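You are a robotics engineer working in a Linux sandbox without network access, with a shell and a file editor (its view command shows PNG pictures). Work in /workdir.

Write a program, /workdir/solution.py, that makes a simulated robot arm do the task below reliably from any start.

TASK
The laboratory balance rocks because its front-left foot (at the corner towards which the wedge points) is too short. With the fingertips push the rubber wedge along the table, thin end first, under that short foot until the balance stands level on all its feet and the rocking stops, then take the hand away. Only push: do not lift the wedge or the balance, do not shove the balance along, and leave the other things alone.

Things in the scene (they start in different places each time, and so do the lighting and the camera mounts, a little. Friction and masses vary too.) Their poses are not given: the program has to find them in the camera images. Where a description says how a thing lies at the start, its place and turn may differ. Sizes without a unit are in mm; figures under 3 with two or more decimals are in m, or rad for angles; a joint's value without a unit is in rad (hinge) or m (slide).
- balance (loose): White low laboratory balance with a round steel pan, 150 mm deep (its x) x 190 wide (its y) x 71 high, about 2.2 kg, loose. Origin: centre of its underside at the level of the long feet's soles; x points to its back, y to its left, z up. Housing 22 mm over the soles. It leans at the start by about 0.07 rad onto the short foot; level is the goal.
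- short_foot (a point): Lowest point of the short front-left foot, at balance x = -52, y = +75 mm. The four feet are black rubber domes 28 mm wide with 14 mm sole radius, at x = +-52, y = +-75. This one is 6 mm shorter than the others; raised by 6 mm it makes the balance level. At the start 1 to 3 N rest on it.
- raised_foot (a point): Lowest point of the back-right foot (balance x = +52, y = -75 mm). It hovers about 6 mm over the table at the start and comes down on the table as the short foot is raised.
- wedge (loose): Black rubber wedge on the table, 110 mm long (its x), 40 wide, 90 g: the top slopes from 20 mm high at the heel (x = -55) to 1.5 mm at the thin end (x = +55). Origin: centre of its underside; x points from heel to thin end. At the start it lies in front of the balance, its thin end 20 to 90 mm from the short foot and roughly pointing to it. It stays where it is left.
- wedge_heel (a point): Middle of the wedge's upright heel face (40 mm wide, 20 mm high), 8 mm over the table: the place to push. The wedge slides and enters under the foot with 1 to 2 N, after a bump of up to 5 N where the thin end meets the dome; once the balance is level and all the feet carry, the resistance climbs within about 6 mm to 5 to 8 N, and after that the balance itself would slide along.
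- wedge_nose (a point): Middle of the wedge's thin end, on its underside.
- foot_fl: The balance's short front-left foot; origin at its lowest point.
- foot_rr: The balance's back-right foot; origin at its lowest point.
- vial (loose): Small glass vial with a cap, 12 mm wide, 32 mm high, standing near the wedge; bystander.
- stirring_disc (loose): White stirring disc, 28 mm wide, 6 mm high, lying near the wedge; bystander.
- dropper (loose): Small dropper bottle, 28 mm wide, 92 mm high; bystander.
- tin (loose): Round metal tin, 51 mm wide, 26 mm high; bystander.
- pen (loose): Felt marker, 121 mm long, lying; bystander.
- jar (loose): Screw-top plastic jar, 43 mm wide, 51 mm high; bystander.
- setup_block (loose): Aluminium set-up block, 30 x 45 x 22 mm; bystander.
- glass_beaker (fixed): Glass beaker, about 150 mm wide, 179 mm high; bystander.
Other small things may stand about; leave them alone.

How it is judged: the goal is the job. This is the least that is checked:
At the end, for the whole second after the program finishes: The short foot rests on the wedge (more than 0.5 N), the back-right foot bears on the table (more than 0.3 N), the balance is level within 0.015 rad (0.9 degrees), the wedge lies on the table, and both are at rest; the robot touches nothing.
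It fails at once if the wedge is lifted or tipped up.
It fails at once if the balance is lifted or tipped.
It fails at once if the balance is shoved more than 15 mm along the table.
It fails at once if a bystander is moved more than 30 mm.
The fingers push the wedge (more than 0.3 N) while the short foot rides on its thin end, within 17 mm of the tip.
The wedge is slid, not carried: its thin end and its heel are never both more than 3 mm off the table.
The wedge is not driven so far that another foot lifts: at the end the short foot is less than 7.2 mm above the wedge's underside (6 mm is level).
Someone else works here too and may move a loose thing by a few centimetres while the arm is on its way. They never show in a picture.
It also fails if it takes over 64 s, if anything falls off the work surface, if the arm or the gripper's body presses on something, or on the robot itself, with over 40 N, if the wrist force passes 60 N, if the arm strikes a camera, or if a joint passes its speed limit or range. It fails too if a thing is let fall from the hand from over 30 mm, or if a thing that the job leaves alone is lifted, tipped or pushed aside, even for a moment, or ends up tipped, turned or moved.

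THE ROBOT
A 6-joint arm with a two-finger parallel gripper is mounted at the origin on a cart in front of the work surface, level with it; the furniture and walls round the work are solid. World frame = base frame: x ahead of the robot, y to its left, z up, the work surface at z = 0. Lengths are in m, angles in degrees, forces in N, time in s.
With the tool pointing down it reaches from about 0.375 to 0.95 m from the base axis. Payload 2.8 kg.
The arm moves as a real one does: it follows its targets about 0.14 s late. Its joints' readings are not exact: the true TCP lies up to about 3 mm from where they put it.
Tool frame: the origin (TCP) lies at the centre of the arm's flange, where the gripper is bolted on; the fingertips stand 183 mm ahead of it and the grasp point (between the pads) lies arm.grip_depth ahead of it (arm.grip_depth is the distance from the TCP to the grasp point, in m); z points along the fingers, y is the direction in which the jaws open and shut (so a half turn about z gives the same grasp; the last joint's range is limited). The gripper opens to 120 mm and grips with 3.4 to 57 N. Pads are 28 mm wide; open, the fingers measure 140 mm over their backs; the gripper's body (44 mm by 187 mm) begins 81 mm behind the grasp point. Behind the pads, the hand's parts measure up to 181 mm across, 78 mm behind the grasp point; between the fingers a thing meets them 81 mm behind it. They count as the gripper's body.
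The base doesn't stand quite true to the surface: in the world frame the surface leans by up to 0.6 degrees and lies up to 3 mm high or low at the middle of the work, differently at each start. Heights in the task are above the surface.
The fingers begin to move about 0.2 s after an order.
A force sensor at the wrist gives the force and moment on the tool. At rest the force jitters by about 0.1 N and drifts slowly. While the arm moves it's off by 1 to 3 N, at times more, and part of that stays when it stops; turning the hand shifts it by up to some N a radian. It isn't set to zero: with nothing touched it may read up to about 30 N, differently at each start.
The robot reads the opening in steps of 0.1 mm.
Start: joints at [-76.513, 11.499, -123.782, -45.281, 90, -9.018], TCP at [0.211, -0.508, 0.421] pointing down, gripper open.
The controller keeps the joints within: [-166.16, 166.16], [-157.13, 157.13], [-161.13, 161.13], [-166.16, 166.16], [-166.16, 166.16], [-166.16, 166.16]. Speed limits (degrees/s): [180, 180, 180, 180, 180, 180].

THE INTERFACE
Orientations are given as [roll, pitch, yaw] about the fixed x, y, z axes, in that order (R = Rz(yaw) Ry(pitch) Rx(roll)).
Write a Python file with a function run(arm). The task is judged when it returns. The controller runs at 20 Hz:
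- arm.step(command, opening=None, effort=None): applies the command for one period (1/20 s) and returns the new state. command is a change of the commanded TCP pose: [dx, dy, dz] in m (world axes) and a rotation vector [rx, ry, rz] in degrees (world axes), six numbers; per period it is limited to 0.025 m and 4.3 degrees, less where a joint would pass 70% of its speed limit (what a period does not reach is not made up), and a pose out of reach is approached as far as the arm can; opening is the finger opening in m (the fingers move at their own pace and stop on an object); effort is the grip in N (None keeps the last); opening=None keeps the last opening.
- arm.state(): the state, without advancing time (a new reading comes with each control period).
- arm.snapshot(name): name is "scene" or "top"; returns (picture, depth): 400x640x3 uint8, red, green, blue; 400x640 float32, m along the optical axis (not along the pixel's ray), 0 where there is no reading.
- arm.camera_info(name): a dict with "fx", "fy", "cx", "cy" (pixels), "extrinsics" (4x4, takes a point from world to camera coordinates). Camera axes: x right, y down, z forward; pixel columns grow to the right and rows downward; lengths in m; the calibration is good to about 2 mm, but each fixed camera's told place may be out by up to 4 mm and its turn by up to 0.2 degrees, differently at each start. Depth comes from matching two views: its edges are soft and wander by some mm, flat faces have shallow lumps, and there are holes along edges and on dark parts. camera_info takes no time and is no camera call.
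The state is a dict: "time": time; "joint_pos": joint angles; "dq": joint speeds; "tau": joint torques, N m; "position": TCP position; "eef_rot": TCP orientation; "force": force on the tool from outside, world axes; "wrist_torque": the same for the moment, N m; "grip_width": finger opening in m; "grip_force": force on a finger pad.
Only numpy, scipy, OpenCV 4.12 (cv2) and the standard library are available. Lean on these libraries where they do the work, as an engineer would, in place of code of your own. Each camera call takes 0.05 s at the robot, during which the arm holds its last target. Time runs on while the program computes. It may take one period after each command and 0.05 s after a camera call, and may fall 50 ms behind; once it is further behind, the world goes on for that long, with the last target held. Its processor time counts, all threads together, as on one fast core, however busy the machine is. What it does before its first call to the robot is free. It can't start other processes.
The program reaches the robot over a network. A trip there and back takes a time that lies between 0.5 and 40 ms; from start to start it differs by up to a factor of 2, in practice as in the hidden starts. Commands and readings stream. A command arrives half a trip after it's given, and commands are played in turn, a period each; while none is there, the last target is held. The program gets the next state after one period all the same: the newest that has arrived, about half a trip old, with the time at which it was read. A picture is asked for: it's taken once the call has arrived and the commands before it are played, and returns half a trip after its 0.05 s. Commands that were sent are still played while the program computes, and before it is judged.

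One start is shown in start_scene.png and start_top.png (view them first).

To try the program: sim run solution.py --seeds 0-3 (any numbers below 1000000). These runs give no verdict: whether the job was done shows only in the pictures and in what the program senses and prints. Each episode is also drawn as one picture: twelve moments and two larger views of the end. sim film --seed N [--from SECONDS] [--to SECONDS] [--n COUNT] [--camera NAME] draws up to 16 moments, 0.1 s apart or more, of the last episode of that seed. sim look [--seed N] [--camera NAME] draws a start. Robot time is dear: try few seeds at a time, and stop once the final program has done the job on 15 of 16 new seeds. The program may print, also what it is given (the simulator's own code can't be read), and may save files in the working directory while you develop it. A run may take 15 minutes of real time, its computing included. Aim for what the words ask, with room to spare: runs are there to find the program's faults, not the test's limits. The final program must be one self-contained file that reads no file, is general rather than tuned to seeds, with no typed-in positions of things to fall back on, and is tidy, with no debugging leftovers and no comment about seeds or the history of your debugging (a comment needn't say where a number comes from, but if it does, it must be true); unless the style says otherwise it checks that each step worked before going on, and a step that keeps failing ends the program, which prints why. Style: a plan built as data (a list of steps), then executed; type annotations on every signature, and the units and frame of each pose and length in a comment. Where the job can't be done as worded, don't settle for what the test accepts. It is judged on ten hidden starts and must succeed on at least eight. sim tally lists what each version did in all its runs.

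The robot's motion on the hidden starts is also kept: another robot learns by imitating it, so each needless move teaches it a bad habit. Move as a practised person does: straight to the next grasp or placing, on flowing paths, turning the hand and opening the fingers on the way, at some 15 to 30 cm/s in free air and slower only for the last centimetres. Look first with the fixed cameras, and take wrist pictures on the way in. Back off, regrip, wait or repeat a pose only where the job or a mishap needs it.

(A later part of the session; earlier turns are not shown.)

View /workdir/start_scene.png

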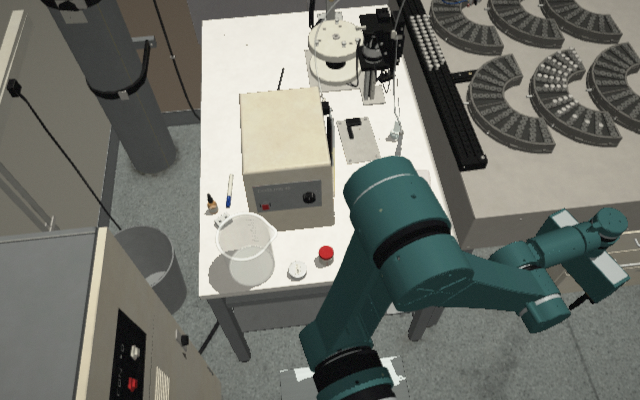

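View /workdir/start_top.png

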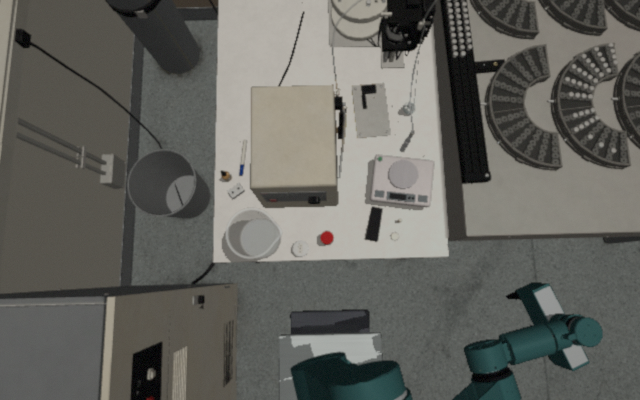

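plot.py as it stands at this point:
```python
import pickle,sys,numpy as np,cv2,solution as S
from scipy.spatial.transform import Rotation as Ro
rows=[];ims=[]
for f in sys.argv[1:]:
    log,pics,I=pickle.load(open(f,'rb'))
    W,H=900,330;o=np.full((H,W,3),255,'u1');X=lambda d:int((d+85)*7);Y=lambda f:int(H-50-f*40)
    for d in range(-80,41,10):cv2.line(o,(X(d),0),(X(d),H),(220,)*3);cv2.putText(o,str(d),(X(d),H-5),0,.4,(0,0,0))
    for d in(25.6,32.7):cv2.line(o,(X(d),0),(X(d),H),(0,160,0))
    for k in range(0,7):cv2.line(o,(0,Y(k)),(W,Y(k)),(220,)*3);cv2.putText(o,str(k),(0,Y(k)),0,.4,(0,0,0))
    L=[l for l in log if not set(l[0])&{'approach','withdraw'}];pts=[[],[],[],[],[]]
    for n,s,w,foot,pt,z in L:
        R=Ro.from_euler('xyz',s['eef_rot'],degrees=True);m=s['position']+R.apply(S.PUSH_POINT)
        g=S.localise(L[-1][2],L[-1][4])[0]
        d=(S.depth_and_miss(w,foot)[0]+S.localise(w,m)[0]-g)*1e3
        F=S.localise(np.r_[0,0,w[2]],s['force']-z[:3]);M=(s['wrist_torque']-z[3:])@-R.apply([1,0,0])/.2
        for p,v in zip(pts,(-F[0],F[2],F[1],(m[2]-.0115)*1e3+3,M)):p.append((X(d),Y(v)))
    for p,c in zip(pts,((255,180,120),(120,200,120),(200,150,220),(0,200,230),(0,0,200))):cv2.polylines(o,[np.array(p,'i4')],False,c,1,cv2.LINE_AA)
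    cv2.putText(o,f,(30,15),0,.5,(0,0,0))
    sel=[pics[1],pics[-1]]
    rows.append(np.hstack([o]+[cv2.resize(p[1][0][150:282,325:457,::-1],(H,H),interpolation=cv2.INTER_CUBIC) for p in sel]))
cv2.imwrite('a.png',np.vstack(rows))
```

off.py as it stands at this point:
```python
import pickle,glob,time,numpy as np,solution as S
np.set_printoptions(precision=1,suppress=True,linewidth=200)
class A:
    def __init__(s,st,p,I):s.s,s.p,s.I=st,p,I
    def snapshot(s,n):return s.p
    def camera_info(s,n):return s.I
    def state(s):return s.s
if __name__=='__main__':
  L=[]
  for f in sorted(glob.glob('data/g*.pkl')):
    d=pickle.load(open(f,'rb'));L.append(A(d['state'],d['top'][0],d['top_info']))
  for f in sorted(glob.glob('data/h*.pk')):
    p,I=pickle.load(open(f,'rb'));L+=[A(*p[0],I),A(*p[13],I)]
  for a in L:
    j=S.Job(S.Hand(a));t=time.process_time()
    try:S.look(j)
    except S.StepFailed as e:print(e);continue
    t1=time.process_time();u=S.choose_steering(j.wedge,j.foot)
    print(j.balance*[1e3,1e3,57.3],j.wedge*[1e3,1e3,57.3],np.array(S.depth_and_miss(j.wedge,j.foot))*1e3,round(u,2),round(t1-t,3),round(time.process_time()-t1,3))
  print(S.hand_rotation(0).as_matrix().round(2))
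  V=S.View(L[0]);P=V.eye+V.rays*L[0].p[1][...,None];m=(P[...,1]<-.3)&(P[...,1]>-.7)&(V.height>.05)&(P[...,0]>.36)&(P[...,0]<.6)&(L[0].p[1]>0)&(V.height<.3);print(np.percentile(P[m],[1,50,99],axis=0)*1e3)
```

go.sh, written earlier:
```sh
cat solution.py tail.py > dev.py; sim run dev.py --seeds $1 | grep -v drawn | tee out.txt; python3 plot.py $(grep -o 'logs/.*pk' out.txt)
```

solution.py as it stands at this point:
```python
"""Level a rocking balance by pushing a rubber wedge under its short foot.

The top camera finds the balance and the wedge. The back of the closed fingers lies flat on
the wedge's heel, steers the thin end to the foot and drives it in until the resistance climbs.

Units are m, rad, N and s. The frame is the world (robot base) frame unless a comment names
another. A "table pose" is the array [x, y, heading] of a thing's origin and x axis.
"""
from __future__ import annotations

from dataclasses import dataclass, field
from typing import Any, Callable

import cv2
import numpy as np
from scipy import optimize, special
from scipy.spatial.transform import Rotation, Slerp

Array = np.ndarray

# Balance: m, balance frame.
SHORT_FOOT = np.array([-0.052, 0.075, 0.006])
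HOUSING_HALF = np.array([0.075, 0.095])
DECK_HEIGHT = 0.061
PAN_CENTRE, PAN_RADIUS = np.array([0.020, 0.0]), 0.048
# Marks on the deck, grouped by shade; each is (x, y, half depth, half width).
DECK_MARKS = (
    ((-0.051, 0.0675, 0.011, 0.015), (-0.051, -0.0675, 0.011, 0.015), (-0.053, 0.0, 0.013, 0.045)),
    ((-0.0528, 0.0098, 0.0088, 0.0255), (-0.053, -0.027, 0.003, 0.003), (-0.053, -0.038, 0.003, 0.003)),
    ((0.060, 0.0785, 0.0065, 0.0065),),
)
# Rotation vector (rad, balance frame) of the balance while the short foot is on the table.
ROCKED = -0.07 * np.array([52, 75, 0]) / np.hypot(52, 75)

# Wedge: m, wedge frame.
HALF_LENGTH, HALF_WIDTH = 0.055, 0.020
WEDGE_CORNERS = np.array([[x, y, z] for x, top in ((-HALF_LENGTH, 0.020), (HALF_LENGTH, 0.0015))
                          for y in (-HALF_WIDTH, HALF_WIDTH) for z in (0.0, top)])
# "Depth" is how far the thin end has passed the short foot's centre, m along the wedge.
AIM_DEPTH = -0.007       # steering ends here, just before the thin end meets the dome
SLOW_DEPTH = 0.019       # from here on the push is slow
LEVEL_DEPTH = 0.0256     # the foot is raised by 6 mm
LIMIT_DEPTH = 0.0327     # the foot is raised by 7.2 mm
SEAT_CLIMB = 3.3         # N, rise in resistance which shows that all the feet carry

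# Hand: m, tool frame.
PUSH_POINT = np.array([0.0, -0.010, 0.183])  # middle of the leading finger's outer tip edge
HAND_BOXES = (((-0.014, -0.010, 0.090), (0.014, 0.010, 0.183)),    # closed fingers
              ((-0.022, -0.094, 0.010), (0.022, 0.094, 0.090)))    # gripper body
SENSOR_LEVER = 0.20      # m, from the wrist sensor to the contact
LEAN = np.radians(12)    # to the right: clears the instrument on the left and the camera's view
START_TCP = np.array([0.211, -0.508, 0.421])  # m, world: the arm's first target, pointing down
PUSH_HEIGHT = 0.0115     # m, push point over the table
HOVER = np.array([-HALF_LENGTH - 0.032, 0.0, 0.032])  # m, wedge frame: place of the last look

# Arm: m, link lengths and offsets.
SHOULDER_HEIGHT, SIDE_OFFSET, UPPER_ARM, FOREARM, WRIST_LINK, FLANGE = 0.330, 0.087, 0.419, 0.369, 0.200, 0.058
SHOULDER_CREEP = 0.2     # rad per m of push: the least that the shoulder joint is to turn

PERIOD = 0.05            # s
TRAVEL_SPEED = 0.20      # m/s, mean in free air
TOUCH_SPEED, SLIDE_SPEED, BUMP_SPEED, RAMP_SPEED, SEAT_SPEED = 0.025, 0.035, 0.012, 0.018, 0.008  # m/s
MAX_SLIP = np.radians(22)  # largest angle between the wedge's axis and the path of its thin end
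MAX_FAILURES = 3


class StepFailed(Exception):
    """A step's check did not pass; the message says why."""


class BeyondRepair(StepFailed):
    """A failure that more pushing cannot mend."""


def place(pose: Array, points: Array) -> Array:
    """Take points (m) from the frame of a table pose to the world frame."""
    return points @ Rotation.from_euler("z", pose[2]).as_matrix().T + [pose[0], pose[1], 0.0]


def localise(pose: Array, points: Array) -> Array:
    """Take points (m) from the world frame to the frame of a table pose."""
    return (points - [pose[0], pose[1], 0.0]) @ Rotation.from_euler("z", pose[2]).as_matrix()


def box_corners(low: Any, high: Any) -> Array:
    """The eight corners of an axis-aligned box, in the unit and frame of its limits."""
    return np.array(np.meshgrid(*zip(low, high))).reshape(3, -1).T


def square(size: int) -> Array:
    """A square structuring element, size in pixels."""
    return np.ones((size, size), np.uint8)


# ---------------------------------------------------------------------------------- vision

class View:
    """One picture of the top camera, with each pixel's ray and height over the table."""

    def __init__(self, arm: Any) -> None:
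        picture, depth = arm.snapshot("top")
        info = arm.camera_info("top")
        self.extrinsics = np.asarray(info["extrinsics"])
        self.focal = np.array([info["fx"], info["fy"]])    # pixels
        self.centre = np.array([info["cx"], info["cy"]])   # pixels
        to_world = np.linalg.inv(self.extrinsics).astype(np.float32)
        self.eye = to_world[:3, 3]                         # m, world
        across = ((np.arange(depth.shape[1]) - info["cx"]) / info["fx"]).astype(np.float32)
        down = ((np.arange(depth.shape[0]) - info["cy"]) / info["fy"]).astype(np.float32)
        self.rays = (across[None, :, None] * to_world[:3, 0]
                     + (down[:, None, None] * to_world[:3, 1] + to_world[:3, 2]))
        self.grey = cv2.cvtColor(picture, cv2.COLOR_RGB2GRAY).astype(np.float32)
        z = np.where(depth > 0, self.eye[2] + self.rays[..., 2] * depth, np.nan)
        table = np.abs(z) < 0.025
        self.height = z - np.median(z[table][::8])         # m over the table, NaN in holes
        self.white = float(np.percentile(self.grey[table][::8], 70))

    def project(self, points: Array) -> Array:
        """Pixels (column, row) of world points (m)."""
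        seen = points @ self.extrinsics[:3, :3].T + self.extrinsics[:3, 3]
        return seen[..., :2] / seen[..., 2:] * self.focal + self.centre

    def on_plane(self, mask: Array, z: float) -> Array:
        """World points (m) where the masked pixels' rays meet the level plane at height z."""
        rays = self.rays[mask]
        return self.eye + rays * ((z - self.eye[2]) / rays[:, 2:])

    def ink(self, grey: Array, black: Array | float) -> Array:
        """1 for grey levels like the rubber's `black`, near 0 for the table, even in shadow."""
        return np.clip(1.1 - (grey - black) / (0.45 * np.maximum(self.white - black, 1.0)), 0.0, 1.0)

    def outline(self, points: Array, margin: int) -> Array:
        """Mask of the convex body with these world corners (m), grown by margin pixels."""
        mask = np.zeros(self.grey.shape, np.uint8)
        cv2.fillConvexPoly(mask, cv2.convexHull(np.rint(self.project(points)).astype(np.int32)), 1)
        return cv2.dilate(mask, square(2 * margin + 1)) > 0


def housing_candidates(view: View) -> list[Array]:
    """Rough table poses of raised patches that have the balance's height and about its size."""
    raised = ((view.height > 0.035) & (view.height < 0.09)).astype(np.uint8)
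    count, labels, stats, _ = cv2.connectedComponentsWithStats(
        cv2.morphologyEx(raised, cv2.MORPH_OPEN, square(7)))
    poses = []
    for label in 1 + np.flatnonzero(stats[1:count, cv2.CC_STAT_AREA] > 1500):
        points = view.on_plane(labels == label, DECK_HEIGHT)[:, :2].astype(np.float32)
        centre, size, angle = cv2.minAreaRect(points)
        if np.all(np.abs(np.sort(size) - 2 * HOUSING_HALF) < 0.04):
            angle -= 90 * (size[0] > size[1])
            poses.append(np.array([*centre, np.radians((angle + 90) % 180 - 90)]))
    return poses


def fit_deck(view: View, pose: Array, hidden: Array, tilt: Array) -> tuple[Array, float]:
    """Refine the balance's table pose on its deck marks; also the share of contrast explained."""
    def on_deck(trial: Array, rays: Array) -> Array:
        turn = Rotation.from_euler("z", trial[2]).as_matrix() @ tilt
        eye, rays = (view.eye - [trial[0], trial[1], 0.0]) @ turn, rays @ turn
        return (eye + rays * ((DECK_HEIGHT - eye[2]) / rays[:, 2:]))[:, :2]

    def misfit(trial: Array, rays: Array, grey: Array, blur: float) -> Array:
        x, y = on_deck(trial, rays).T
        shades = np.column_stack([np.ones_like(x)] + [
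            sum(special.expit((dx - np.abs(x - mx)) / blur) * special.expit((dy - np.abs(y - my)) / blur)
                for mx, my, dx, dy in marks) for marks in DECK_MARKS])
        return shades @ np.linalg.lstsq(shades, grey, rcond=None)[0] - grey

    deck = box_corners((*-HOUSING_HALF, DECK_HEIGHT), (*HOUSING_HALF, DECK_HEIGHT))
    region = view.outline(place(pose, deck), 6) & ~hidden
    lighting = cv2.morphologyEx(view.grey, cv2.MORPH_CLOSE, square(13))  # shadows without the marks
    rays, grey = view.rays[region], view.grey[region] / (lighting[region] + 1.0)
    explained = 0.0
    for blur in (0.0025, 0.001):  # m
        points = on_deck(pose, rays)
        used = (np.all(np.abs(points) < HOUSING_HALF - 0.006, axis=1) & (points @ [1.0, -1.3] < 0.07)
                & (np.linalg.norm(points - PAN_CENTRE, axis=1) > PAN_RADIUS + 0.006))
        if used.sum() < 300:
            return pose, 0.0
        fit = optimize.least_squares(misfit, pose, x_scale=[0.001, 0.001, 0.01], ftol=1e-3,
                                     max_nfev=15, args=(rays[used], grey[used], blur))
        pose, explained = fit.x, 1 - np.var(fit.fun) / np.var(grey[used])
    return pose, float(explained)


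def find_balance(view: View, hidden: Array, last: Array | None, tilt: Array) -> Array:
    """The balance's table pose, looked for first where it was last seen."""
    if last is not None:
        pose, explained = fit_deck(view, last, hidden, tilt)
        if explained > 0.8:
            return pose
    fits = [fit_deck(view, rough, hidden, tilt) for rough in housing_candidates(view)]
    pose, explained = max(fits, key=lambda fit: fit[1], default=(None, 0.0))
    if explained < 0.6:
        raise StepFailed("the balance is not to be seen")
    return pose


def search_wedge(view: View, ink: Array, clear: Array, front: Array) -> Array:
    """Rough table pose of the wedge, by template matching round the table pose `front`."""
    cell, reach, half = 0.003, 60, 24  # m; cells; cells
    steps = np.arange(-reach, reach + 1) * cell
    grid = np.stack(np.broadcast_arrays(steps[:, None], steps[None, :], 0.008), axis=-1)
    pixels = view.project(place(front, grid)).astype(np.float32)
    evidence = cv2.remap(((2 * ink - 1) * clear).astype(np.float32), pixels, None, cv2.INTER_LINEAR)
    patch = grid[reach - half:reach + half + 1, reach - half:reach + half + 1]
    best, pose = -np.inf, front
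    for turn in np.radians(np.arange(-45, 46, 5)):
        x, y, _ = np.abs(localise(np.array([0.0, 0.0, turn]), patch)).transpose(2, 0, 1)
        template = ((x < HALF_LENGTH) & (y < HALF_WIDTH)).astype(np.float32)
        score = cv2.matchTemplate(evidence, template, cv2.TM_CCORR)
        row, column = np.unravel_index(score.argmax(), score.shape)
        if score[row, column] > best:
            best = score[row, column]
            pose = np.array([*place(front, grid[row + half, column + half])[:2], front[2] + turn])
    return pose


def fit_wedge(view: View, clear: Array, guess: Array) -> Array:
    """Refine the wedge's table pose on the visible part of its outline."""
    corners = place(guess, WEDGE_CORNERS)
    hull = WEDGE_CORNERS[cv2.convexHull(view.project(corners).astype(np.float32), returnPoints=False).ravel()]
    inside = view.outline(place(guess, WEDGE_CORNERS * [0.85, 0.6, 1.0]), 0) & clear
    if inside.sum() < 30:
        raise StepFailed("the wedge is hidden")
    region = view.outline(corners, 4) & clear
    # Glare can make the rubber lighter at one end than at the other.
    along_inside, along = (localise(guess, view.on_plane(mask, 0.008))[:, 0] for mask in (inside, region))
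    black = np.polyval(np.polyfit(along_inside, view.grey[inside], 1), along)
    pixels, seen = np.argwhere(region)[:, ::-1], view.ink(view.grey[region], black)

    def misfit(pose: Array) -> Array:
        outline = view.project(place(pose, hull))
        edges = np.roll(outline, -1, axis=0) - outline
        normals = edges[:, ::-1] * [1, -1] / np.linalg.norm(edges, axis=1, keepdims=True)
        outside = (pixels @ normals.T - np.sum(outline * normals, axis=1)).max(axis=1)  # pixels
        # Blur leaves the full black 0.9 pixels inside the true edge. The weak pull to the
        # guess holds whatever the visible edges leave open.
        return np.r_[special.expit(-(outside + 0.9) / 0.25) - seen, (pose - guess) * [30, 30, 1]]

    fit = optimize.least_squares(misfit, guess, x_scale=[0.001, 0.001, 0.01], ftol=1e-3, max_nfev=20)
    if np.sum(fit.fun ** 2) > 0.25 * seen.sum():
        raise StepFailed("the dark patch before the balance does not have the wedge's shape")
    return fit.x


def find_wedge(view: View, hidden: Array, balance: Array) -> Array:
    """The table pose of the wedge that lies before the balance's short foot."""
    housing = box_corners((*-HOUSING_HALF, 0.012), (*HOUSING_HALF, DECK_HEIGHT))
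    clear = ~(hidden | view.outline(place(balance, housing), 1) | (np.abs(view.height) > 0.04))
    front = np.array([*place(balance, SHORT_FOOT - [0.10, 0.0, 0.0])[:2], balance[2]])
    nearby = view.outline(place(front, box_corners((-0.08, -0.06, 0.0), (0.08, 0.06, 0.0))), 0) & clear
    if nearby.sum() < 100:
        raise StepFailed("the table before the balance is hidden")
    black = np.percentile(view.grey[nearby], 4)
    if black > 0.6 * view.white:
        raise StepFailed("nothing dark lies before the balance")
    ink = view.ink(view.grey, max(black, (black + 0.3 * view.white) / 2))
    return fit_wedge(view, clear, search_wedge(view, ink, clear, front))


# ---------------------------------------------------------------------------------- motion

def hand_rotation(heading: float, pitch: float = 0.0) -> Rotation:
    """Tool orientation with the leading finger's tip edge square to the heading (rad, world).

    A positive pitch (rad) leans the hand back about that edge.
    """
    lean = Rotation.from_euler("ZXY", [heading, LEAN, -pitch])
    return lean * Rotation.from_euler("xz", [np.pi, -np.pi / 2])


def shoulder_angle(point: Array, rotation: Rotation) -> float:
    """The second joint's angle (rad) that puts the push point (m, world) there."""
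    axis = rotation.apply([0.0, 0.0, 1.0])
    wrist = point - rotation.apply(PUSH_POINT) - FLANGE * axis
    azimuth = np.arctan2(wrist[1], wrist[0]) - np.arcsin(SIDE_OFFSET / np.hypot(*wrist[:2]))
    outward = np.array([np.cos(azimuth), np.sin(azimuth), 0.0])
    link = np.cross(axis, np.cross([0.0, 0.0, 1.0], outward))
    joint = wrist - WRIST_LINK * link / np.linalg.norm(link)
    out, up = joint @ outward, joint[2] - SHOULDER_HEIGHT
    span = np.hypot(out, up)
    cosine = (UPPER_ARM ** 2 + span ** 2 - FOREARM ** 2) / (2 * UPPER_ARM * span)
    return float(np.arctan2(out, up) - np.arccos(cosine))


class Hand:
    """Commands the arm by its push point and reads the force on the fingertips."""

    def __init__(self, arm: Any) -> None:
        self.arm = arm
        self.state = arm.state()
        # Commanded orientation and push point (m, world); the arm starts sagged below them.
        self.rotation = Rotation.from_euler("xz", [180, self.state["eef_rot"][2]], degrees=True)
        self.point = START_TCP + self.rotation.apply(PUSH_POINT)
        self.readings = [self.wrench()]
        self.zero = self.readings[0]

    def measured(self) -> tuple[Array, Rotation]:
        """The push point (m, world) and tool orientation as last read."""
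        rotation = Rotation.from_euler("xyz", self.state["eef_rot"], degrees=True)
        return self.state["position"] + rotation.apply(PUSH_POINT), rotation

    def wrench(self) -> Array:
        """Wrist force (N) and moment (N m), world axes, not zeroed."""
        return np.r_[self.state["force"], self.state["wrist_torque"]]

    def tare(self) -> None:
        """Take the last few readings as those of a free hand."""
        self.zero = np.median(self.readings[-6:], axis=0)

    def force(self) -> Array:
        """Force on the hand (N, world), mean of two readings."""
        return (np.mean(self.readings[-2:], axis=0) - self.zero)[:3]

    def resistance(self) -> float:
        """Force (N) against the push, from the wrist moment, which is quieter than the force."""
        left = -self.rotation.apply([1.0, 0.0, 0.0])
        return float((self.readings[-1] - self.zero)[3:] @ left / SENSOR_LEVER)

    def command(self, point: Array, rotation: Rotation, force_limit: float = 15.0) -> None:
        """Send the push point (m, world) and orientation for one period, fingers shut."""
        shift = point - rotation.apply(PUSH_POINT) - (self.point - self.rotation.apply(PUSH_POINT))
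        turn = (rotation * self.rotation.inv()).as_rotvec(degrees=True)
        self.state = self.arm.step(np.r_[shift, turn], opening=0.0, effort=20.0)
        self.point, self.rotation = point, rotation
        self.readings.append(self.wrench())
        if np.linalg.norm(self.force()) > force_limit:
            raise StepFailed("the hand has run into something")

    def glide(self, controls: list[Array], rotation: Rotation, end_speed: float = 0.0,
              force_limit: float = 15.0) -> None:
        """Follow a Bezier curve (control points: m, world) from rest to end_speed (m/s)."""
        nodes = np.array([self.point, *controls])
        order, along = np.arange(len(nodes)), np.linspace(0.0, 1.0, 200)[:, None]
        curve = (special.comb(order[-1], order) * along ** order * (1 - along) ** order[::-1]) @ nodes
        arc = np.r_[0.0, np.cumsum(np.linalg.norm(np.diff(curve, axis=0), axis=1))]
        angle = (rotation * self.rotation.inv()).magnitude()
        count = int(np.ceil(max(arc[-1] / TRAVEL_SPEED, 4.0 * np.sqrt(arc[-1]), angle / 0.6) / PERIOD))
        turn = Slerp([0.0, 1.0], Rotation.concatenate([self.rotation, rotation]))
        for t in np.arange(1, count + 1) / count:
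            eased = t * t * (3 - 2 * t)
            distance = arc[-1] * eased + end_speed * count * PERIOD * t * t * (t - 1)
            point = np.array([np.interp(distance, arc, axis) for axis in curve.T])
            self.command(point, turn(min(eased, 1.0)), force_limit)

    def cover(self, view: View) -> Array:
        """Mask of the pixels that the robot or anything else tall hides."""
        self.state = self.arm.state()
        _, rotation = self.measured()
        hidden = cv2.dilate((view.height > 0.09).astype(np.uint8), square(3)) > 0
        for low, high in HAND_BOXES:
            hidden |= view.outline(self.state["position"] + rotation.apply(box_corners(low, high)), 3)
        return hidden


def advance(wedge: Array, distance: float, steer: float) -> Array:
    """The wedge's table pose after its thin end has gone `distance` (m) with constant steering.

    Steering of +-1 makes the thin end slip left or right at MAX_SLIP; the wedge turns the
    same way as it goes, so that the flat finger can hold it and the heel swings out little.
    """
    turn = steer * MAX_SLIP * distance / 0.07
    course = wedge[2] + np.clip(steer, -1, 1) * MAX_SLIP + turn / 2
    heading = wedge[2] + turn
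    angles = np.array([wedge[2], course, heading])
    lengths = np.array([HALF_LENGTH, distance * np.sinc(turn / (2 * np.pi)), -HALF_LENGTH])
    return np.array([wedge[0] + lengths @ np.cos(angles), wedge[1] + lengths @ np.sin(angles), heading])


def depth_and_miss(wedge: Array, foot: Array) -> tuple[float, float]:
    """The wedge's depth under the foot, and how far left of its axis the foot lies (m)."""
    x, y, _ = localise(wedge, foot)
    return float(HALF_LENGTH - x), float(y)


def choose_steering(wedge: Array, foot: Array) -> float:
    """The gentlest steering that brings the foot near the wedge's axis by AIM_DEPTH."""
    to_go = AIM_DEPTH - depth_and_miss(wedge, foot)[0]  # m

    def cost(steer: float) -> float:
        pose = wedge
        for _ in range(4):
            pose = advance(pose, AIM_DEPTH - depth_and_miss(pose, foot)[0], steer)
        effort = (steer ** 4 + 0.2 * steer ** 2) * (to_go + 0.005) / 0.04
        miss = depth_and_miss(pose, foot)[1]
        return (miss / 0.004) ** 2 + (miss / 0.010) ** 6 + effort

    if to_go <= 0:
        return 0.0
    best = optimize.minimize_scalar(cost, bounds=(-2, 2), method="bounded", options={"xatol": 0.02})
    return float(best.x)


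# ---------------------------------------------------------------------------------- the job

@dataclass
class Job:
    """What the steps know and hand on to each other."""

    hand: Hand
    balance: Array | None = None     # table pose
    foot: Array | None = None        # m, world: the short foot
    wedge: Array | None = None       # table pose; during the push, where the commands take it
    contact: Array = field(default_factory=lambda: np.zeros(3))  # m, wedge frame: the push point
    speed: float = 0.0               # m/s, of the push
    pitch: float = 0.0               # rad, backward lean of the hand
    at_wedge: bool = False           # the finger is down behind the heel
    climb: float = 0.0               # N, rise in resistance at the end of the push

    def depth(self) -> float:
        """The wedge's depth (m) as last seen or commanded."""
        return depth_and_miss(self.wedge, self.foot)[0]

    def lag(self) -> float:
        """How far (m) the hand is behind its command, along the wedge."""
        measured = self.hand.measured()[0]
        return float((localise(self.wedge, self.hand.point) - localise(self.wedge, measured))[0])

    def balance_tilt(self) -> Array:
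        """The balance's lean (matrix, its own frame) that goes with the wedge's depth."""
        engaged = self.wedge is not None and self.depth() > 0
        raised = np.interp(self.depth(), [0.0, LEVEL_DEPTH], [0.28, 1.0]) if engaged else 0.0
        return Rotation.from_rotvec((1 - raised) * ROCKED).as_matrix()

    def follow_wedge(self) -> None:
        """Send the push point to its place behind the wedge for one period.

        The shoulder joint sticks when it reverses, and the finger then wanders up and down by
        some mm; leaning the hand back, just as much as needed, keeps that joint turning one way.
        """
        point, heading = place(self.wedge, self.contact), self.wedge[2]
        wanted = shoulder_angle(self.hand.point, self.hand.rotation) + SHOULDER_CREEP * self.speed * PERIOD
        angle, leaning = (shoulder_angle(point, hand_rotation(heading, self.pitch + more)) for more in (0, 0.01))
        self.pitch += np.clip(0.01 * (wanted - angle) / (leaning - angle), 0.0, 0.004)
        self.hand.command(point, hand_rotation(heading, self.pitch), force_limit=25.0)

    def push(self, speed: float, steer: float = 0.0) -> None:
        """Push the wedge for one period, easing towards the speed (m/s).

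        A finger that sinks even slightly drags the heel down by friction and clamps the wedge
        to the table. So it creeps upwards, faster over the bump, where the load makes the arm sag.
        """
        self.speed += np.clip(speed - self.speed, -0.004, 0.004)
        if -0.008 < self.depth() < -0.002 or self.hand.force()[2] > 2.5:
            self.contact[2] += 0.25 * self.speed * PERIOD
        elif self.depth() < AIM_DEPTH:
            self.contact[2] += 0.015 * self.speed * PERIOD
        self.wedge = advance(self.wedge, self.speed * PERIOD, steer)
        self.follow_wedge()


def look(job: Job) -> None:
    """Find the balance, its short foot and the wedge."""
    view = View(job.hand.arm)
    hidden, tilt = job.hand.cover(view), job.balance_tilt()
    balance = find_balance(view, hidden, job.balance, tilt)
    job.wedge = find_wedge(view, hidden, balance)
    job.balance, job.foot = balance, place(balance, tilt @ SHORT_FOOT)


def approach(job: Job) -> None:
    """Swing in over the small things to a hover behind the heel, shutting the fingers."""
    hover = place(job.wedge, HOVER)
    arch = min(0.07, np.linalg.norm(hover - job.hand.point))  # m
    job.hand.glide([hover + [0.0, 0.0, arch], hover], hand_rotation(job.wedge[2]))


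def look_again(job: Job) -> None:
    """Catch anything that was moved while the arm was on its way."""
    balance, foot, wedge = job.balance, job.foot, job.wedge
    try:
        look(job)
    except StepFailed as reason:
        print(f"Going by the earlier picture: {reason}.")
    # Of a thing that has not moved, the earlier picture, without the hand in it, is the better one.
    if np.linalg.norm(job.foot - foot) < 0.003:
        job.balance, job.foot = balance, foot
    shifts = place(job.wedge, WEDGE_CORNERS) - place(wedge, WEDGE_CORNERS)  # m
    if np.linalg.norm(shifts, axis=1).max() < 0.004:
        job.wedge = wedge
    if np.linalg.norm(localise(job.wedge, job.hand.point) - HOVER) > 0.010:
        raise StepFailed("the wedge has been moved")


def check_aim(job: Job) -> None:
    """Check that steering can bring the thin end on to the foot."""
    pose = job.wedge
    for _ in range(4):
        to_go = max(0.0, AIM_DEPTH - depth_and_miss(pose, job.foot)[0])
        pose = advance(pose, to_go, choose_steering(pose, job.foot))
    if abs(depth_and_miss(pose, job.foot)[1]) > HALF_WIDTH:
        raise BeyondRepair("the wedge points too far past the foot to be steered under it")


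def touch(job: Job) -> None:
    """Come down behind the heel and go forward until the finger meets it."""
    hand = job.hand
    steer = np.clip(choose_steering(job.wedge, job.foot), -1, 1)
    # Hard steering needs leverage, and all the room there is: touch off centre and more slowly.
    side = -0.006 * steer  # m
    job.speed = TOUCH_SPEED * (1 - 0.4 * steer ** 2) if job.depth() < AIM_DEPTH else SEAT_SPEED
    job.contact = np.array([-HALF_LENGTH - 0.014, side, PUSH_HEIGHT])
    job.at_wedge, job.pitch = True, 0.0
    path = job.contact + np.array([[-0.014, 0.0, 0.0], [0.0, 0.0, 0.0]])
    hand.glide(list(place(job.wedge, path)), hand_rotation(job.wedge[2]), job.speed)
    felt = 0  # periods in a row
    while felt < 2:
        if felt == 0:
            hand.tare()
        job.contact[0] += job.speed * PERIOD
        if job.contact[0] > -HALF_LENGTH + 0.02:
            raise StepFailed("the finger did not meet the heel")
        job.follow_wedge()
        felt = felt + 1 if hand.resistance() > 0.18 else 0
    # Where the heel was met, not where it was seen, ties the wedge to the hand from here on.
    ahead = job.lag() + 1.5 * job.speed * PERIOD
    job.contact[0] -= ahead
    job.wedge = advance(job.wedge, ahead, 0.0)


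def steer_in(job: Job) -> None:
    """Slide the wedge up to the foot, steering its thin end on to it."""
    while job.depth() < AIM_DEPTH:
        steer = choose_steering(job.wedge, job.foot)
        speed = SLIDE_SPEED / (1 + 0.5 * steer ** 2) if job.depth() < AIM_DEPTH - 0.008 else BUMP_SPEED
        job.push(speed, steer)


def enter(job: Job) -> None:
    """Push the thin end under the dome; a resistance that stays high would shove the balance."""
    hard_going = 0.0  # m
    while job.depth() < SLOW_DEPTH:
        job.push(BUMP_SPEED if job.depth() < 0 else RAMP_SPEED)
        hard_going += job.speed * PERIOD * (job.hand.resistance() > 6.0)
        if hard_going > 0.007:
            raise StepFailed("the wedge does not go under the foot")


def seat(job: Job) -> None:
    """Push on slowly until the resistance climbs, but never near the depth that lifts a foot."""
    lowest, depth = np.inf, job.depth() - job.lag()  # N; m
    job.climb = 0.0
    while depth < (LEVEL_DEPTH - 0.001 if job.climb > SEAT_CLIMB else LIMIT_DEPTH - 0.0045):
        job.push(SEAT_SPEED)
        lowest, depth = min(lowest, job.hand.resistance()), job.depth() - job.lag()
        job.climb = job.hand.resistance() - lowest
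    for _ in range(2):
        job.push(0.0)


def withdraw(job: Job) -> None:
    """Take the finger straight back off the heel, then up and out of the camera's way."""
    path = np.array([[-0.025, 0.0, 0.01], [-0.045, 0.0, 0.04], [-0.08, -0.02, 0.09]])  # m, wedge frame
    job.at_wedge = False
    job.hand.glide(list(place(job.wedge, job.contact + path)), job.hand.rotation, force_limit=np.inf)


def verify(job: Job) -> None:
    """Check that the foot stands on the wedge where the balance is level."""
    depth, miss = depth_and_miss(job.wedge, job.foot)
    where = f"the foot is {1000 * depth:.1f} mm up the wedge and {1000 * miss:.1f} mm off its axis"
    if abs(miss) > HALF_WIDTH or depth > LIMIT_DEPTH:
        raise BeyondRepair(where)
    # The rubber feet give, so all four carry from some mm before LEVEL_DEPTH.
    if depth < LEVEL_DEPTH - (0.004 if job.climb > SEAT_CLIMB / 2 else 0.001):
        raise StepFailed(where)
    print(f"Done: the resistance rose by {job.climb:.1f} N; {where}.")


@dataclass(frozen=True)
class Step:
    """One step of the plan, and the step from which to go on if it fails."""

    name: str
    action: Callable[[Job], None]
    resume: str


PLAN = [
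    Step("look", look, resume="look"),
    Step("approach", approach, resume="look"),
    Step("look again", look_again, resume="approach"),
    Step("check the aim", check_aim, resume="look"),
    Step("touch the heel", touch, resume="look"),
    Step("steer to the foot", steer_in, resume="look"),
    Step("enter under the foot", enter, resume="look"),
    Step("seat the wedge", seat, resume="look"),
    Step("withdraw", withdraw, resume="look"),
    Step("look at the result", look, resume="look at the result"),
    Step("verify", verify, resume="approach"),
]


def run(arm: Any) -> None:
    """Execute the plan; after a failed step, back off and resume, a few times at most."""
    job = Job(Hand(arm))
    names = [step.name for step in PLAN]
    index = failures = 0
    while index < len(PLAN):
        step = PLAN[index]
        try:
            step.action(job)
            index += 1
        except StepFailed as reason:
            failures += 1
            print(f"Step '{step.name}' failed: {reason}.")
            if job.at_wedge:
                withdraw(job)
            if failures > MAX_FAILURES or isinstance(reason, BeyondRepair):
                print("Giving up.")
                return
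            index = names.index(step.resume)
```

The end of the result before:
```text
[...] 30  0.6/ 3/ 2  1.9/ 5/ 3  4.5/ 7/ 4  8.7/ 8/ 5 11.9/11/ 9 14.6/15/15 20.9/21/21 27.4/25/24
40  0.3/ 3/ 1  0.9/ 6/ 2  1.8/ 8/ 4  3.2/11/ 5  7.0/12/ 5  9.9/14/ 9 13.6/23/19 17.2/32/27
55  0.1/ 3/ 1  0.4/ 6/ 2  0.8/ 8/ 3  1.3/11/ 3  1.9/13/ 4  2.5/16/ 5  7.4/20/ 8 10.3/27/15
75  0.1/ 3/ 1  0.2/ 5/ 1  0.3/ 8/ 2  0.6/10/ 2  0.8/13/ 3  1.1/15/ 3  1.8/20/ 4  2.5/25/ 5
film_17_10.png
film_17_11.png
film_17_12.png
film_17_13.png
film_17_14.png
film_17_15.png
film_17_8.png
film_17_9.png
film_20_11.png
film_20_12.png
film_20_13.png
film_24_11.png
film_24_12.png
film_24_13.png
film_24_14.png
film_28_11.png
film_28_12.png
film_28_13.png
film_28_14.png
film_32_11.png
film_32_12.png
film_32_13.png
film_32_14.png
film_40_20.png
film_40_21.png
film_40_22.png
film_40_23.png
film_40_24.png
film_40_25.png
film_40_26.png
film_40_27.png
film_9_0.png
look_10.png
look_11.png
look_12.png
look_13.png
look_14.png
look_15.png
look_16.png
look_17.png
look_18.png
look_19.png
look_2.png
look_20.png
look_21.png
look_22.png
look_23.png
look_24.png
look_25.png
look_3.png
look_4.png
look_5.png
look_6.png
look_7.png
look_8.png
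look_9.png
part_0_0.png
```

```bash
cd /workdir; python3 - <<'E'
import cv2,pickle,numpy as np
L={98+i:cv2.resize(cv2.imread(f'pics/look_{i}.png'),(640,400),interpolation=cv2.INTER_AREA)[...,::-1].astype(float) for i in range(2,26)}
for k in('k23646','k34199','k50643','k21799','k68648','k9544'):
    im=pickle.load(open(f'data/{k}.pk','rb'))[0][0][1][0].astype(float)
    print(k,max((round(np.corrcoef(v.ravel(),im.ravel())[0,1],3),n) for n,v in L.items()))
E
python3 - <<'E'
s=open('solution.py').read()
a='''    job.speed = TOUCH_SPEED * (1 - 0.4 * steer ** 2) if job.depth() < AIM_DEPTH else SEAT_SPEED
'''
assert a in s
s=s.replace(a,'''    job.speed = TOUCH_SPEED * (1 - 0.4 * steer ** 2) if job.depth() < BRAKE_DEPTH else BUMP_SPEED
''').replace("job.depth() < AIM_DEPTH - 0.008 else","job.depth() < BRAKE_DEPTH else").replace("AIM_DEPTH = -0.007 ","BRAKE_DEPTH = -0.015     # the slide slows down for the bump\nAIM_DEPTH = -0.007 ")
open('solution.py','w').write(s)
E
```

```text
k23646 (np.float64(0.999), 108)
k34199 (np.float64(0.999), 107)
k50643 (np.float64(0.999), 118)
k21799 (np.float64(0.999), 111)
k68648 (np.float64(0.999), 113)
k9544 (np.float64(0.999), 106)
```

```bash
cd /workdir; sh go.sh 107-108; cp out.txt o1.txt; cp tail.py tail0.py; cat >> tail.py <<'E'
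def _fake(job):
    look(job)
    if job.hand.state['time']<1:
        job.wedge=job.wedge+[.02,.025,.08]; job.balance=job.balance+[-.02,-.02,.05]; job.foot=job.foot+[-.02,-.02,0]
PLAN[0]=Step('look',_fake,'look')
_n=[0]
def _seat(job):
    _n[0]+=1
    if _n[0]>1: seat(job)
PLAN[7]=Step('seat',_seat,'look')
E
sh go.sh 111; cp tail0.py tail.py;  python3 plot.py $(cat o1.txt out.txt | grep -o 'logs/.*pk')
```

View /workdir/a.png

```text
seed 107: ran (12.13 s)
  peaks (forces smoothed over 0.04 s; joint_speed as a share of its limit): {'wrist_N': 6.49, 'joint_speed': 0.21}
  printed:
      look 0.07 [ 626.7 -225.1    5.4] [ 474.5 -128.2   -3. ] [-39.5 -22.2]
      look 2.95 [ 626.7 -225.1    5.4] [ 474.7 -128.4   -3.2] [-39.3 -21.7]
      seated [27.6 -6. ] 4.2 2.1 [-56.    6.   13.5]
      look 10.82 [ 626.6 -225.     5.2] [ 539.3 -143.2  -14.8] [24.2 -4.1]
    Done: the resistance rose by 4.2 N; the foot is 24.2 mm up the wedge and -4.1 mm off its axis.
    logs/34199.pk
seed 108: ran (12.04 s, 0.15 s of it while the program computed)
  peaks (forces smoothed over 0.04 s; joint_speed as a share of its limit): {'wrist_N': 6.06, 'joint_speed': 0.2}
  printed:
      look 0.07 [ 652.4 -199.     7.1] [ 505.4 -111.3    1. ] [-30.5 -21.1]
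      look 3.05 [ 652.3 -199.     7.1] [ 505.7 -111.3    0.8] [-30.3 -20.9]
      seated [ 27.9 -10. ] 3.4 1.2 [-55.4   6.   13.3]
      look 10.68 [ 652.3 -198.7    7.2] [ 563.3 -117.5   -8.3] [25.4 -9.1]
    Done: the resistance rose by 3.4 N; the foot is 25.4 mm up the wedge and -9.1 mm off its axis.
    logs/23646.pk
2 run
seed 111: ran (14.02 s, 0.14 s of it while the program computed)
  peaks (forces smoothed over 0.04 s; joint_speed as a share of its limit): {'wrist_N': 8.49, 'joint_speed': 0.22}
  printed:
      look 0.07 [ 651.2 -187.8   19.5] [ 468.6 -134.6   11.3] [-51.3 -21. ]
      look 2.95 [ 649.4 -187.    19.3] [ 361.8 -140.4   -1.7] [-158.3   13.2]
    Step 'look again' failed: the wedge has been moved.
      look 4.71 [ 650.7 -187.6   19.2] [ 468.5 -134.2   11.1] [-51.2 -20.5]
    Step 'look again' failed: the wedge has been moved.
      look 6.33 [ 650.8 -187.5   19.3] [ 469.  -134.5   10.5] [-51.  -19.2]
      seated [19.3 -1. ] 0.0 1.2 [-54.3   4.5  15.3]
      look 12.71 [ 647.  -186.3   19.5] [ 548.5 -111.1   20.4] [ 39.7 -28.9]
    Step 'verify' failed: the foot is 39.7 mm up the wedge and -28.9 mm off its axis.
    Giving up.
    logs/21799.pk
1 run
```

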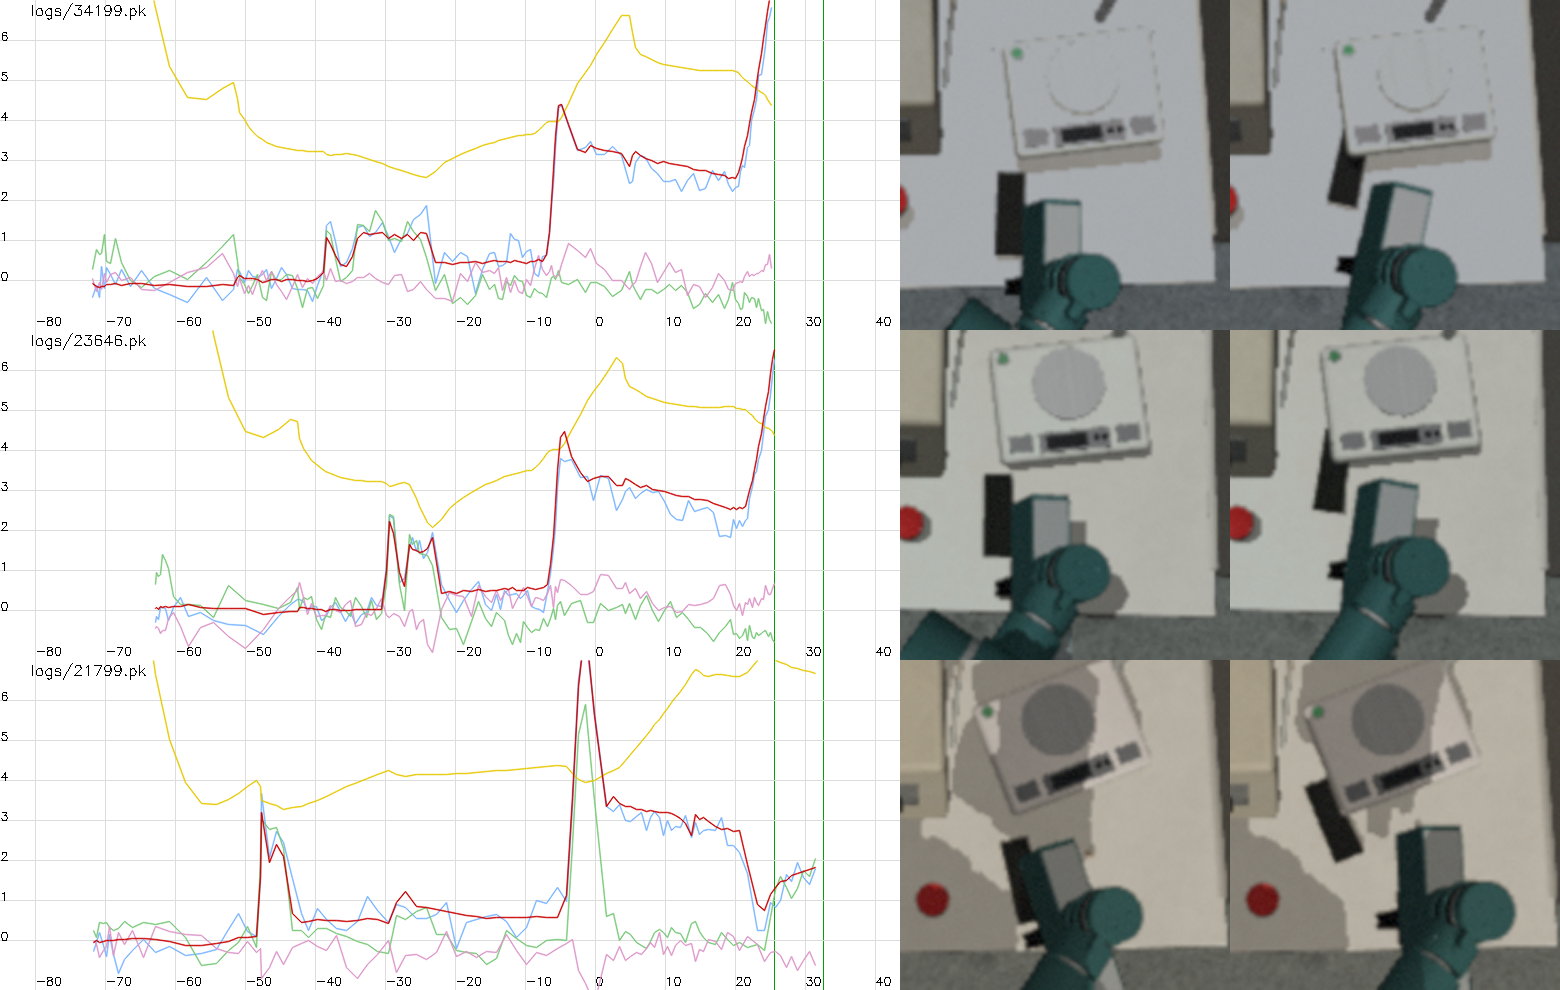

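```bash
cd /workdir; cp logs/21799.pk data/bad.pk; python3 - <<'E'
import pickle,numpy as np,cv2,solution as S
from off import A
from scipy.spatial.transform import Rotation as Ro
log,pics,I=pickle.load(open('data/bad.pk','rb'))
for n,s,w,foot,pt,z in log[50:150:5]:
    R=Ro.from_euler('xyz',s['eef_rot'],degrees=True);print(n[1],round(s['time'],1),(pt*1e3).round(),((s['position']+R.apply(S.PUSH_POINT)-pt)*1e3).round(1),s['joint_pos'].round())
o=[]
for k in(1,2,3):
    a=A(*pics[k],I);h=S.Hand(a);V=S.View(a);hid=h.cover(V);im=pics[k][1][0][...,::-1].copy();b=im.copy()
    b[hid]=(b[hid]*.5+[127,0,0]);m=np.abs(V.height)>.04;b[m]=b[m]*.5+[0,100,0];m=np.isnan(V.height);b[m]=b[m]*.5+[0,0,127]
    o.append(cv2.resize(np.vstack([x[180:290,330:450] for x in(im,b)]),None,fx=5,fy=5,interpolation=cv2.INTER_NEAREST))
cv2.imwrite('a.png',np.hstack(o))
E
```

View /workdir/a.png

```text
approach 2.7 [ 404. -135.   43.] [-3.2 -6.8 13.2] [ -36.   31. -145.  -77.   97.   37.]
approach 3.1 [ 405. -133.   32.] [-0.7 -0.3  1.5] [ -35.   36. -145.  -81.   97.   38.]
approach 3.3 [ 396. -134.   37.] [ 8.2  0.2 -3.2] [ -35.   36. -145.  -81.   98.   38.]
approach 3.6 [ 372. -134.   48.] [11.3  0.8 -5.8] [ -37.   34. -148.  -82.   98.   39.]
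approach 3.8 [ 339. -136.   61.] [14.8  0.  -5. ] [ -40.   30. -153.  -84.   98.   39.]
approach 4.1 [ 303. -137.   67.] [16.3 -0.4 -0.5] [ -45.   28. -158.  -87.   98.   39.]
approach 4.3 [ 278. -138.   51.] [20.  -8.2 12.5] [ -48.   30. -161.  -92.   98.   39.]
approach 4.6 [ 275. -138.   34.] [ 17.4 -13.    9.2] [ -50.   38. -161. -100.   98.   40.]
approach 4.9 [ 278. -138.   34.] [ 12.8 -11.7   0.1] [ -50.   42. -161. -104.   98.   41.]
approach 5.2 [ 295. -140.   44.] [ 2.3 -7.9 -6.2] [ -49.   39. -160.  -98.   98.   41.]
approach 5.4 [ 321. -143.   58.] [-2.1 -7.6 -7.7] [ -46.   32. -157.  -89.   98.   41.]
approach 5.7 [ 353. -147.   67.] [-4.6 -7.6 -5.1] [ -43.   28. -152.  -80.   98.   41.]
approach 5.9 [ 379. -150.   55.] [  2.6 -10.4   9.2] [ -41.   28. -147.  -76.   98.   41.]
approach 6.2 [ 383. -151.   36.] [ 9.1 -8.2  6.5] [ -40.   33. -145.  -77.   98.   40.]
touch 6.5 [ 383. -151.   31.] [ 13.1 -10.5   1.3] [ -39.   36. -144.  -79.   98.   39.]
touch 6.7 [ 387. -147.   20.] [ 12.  -12.2   5.1] [ -39.   37. -144.  -81.   98.   39.]
touch 7.0 [ 397. -144.   12.] [  8.7 -12.3   1.7] [ -38.   40. -142.  -82.   98.   40.]
touch 7.2 [ 403. -143.   11.] [ 12.6 -12.    0.7] [ -37.   41. -141.  -83.   98.   41.]
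push 7.5 [ 408. -142.   11.] [ 12.2 -12.    0.4] [ -37.   41. -141.  -82.   98.   42.]
push 7.7 [ 414. -139.   13.] [ 11.1 -11.3  -0.7] [ -36.   41. -140.  -82.   98.   43.]
```

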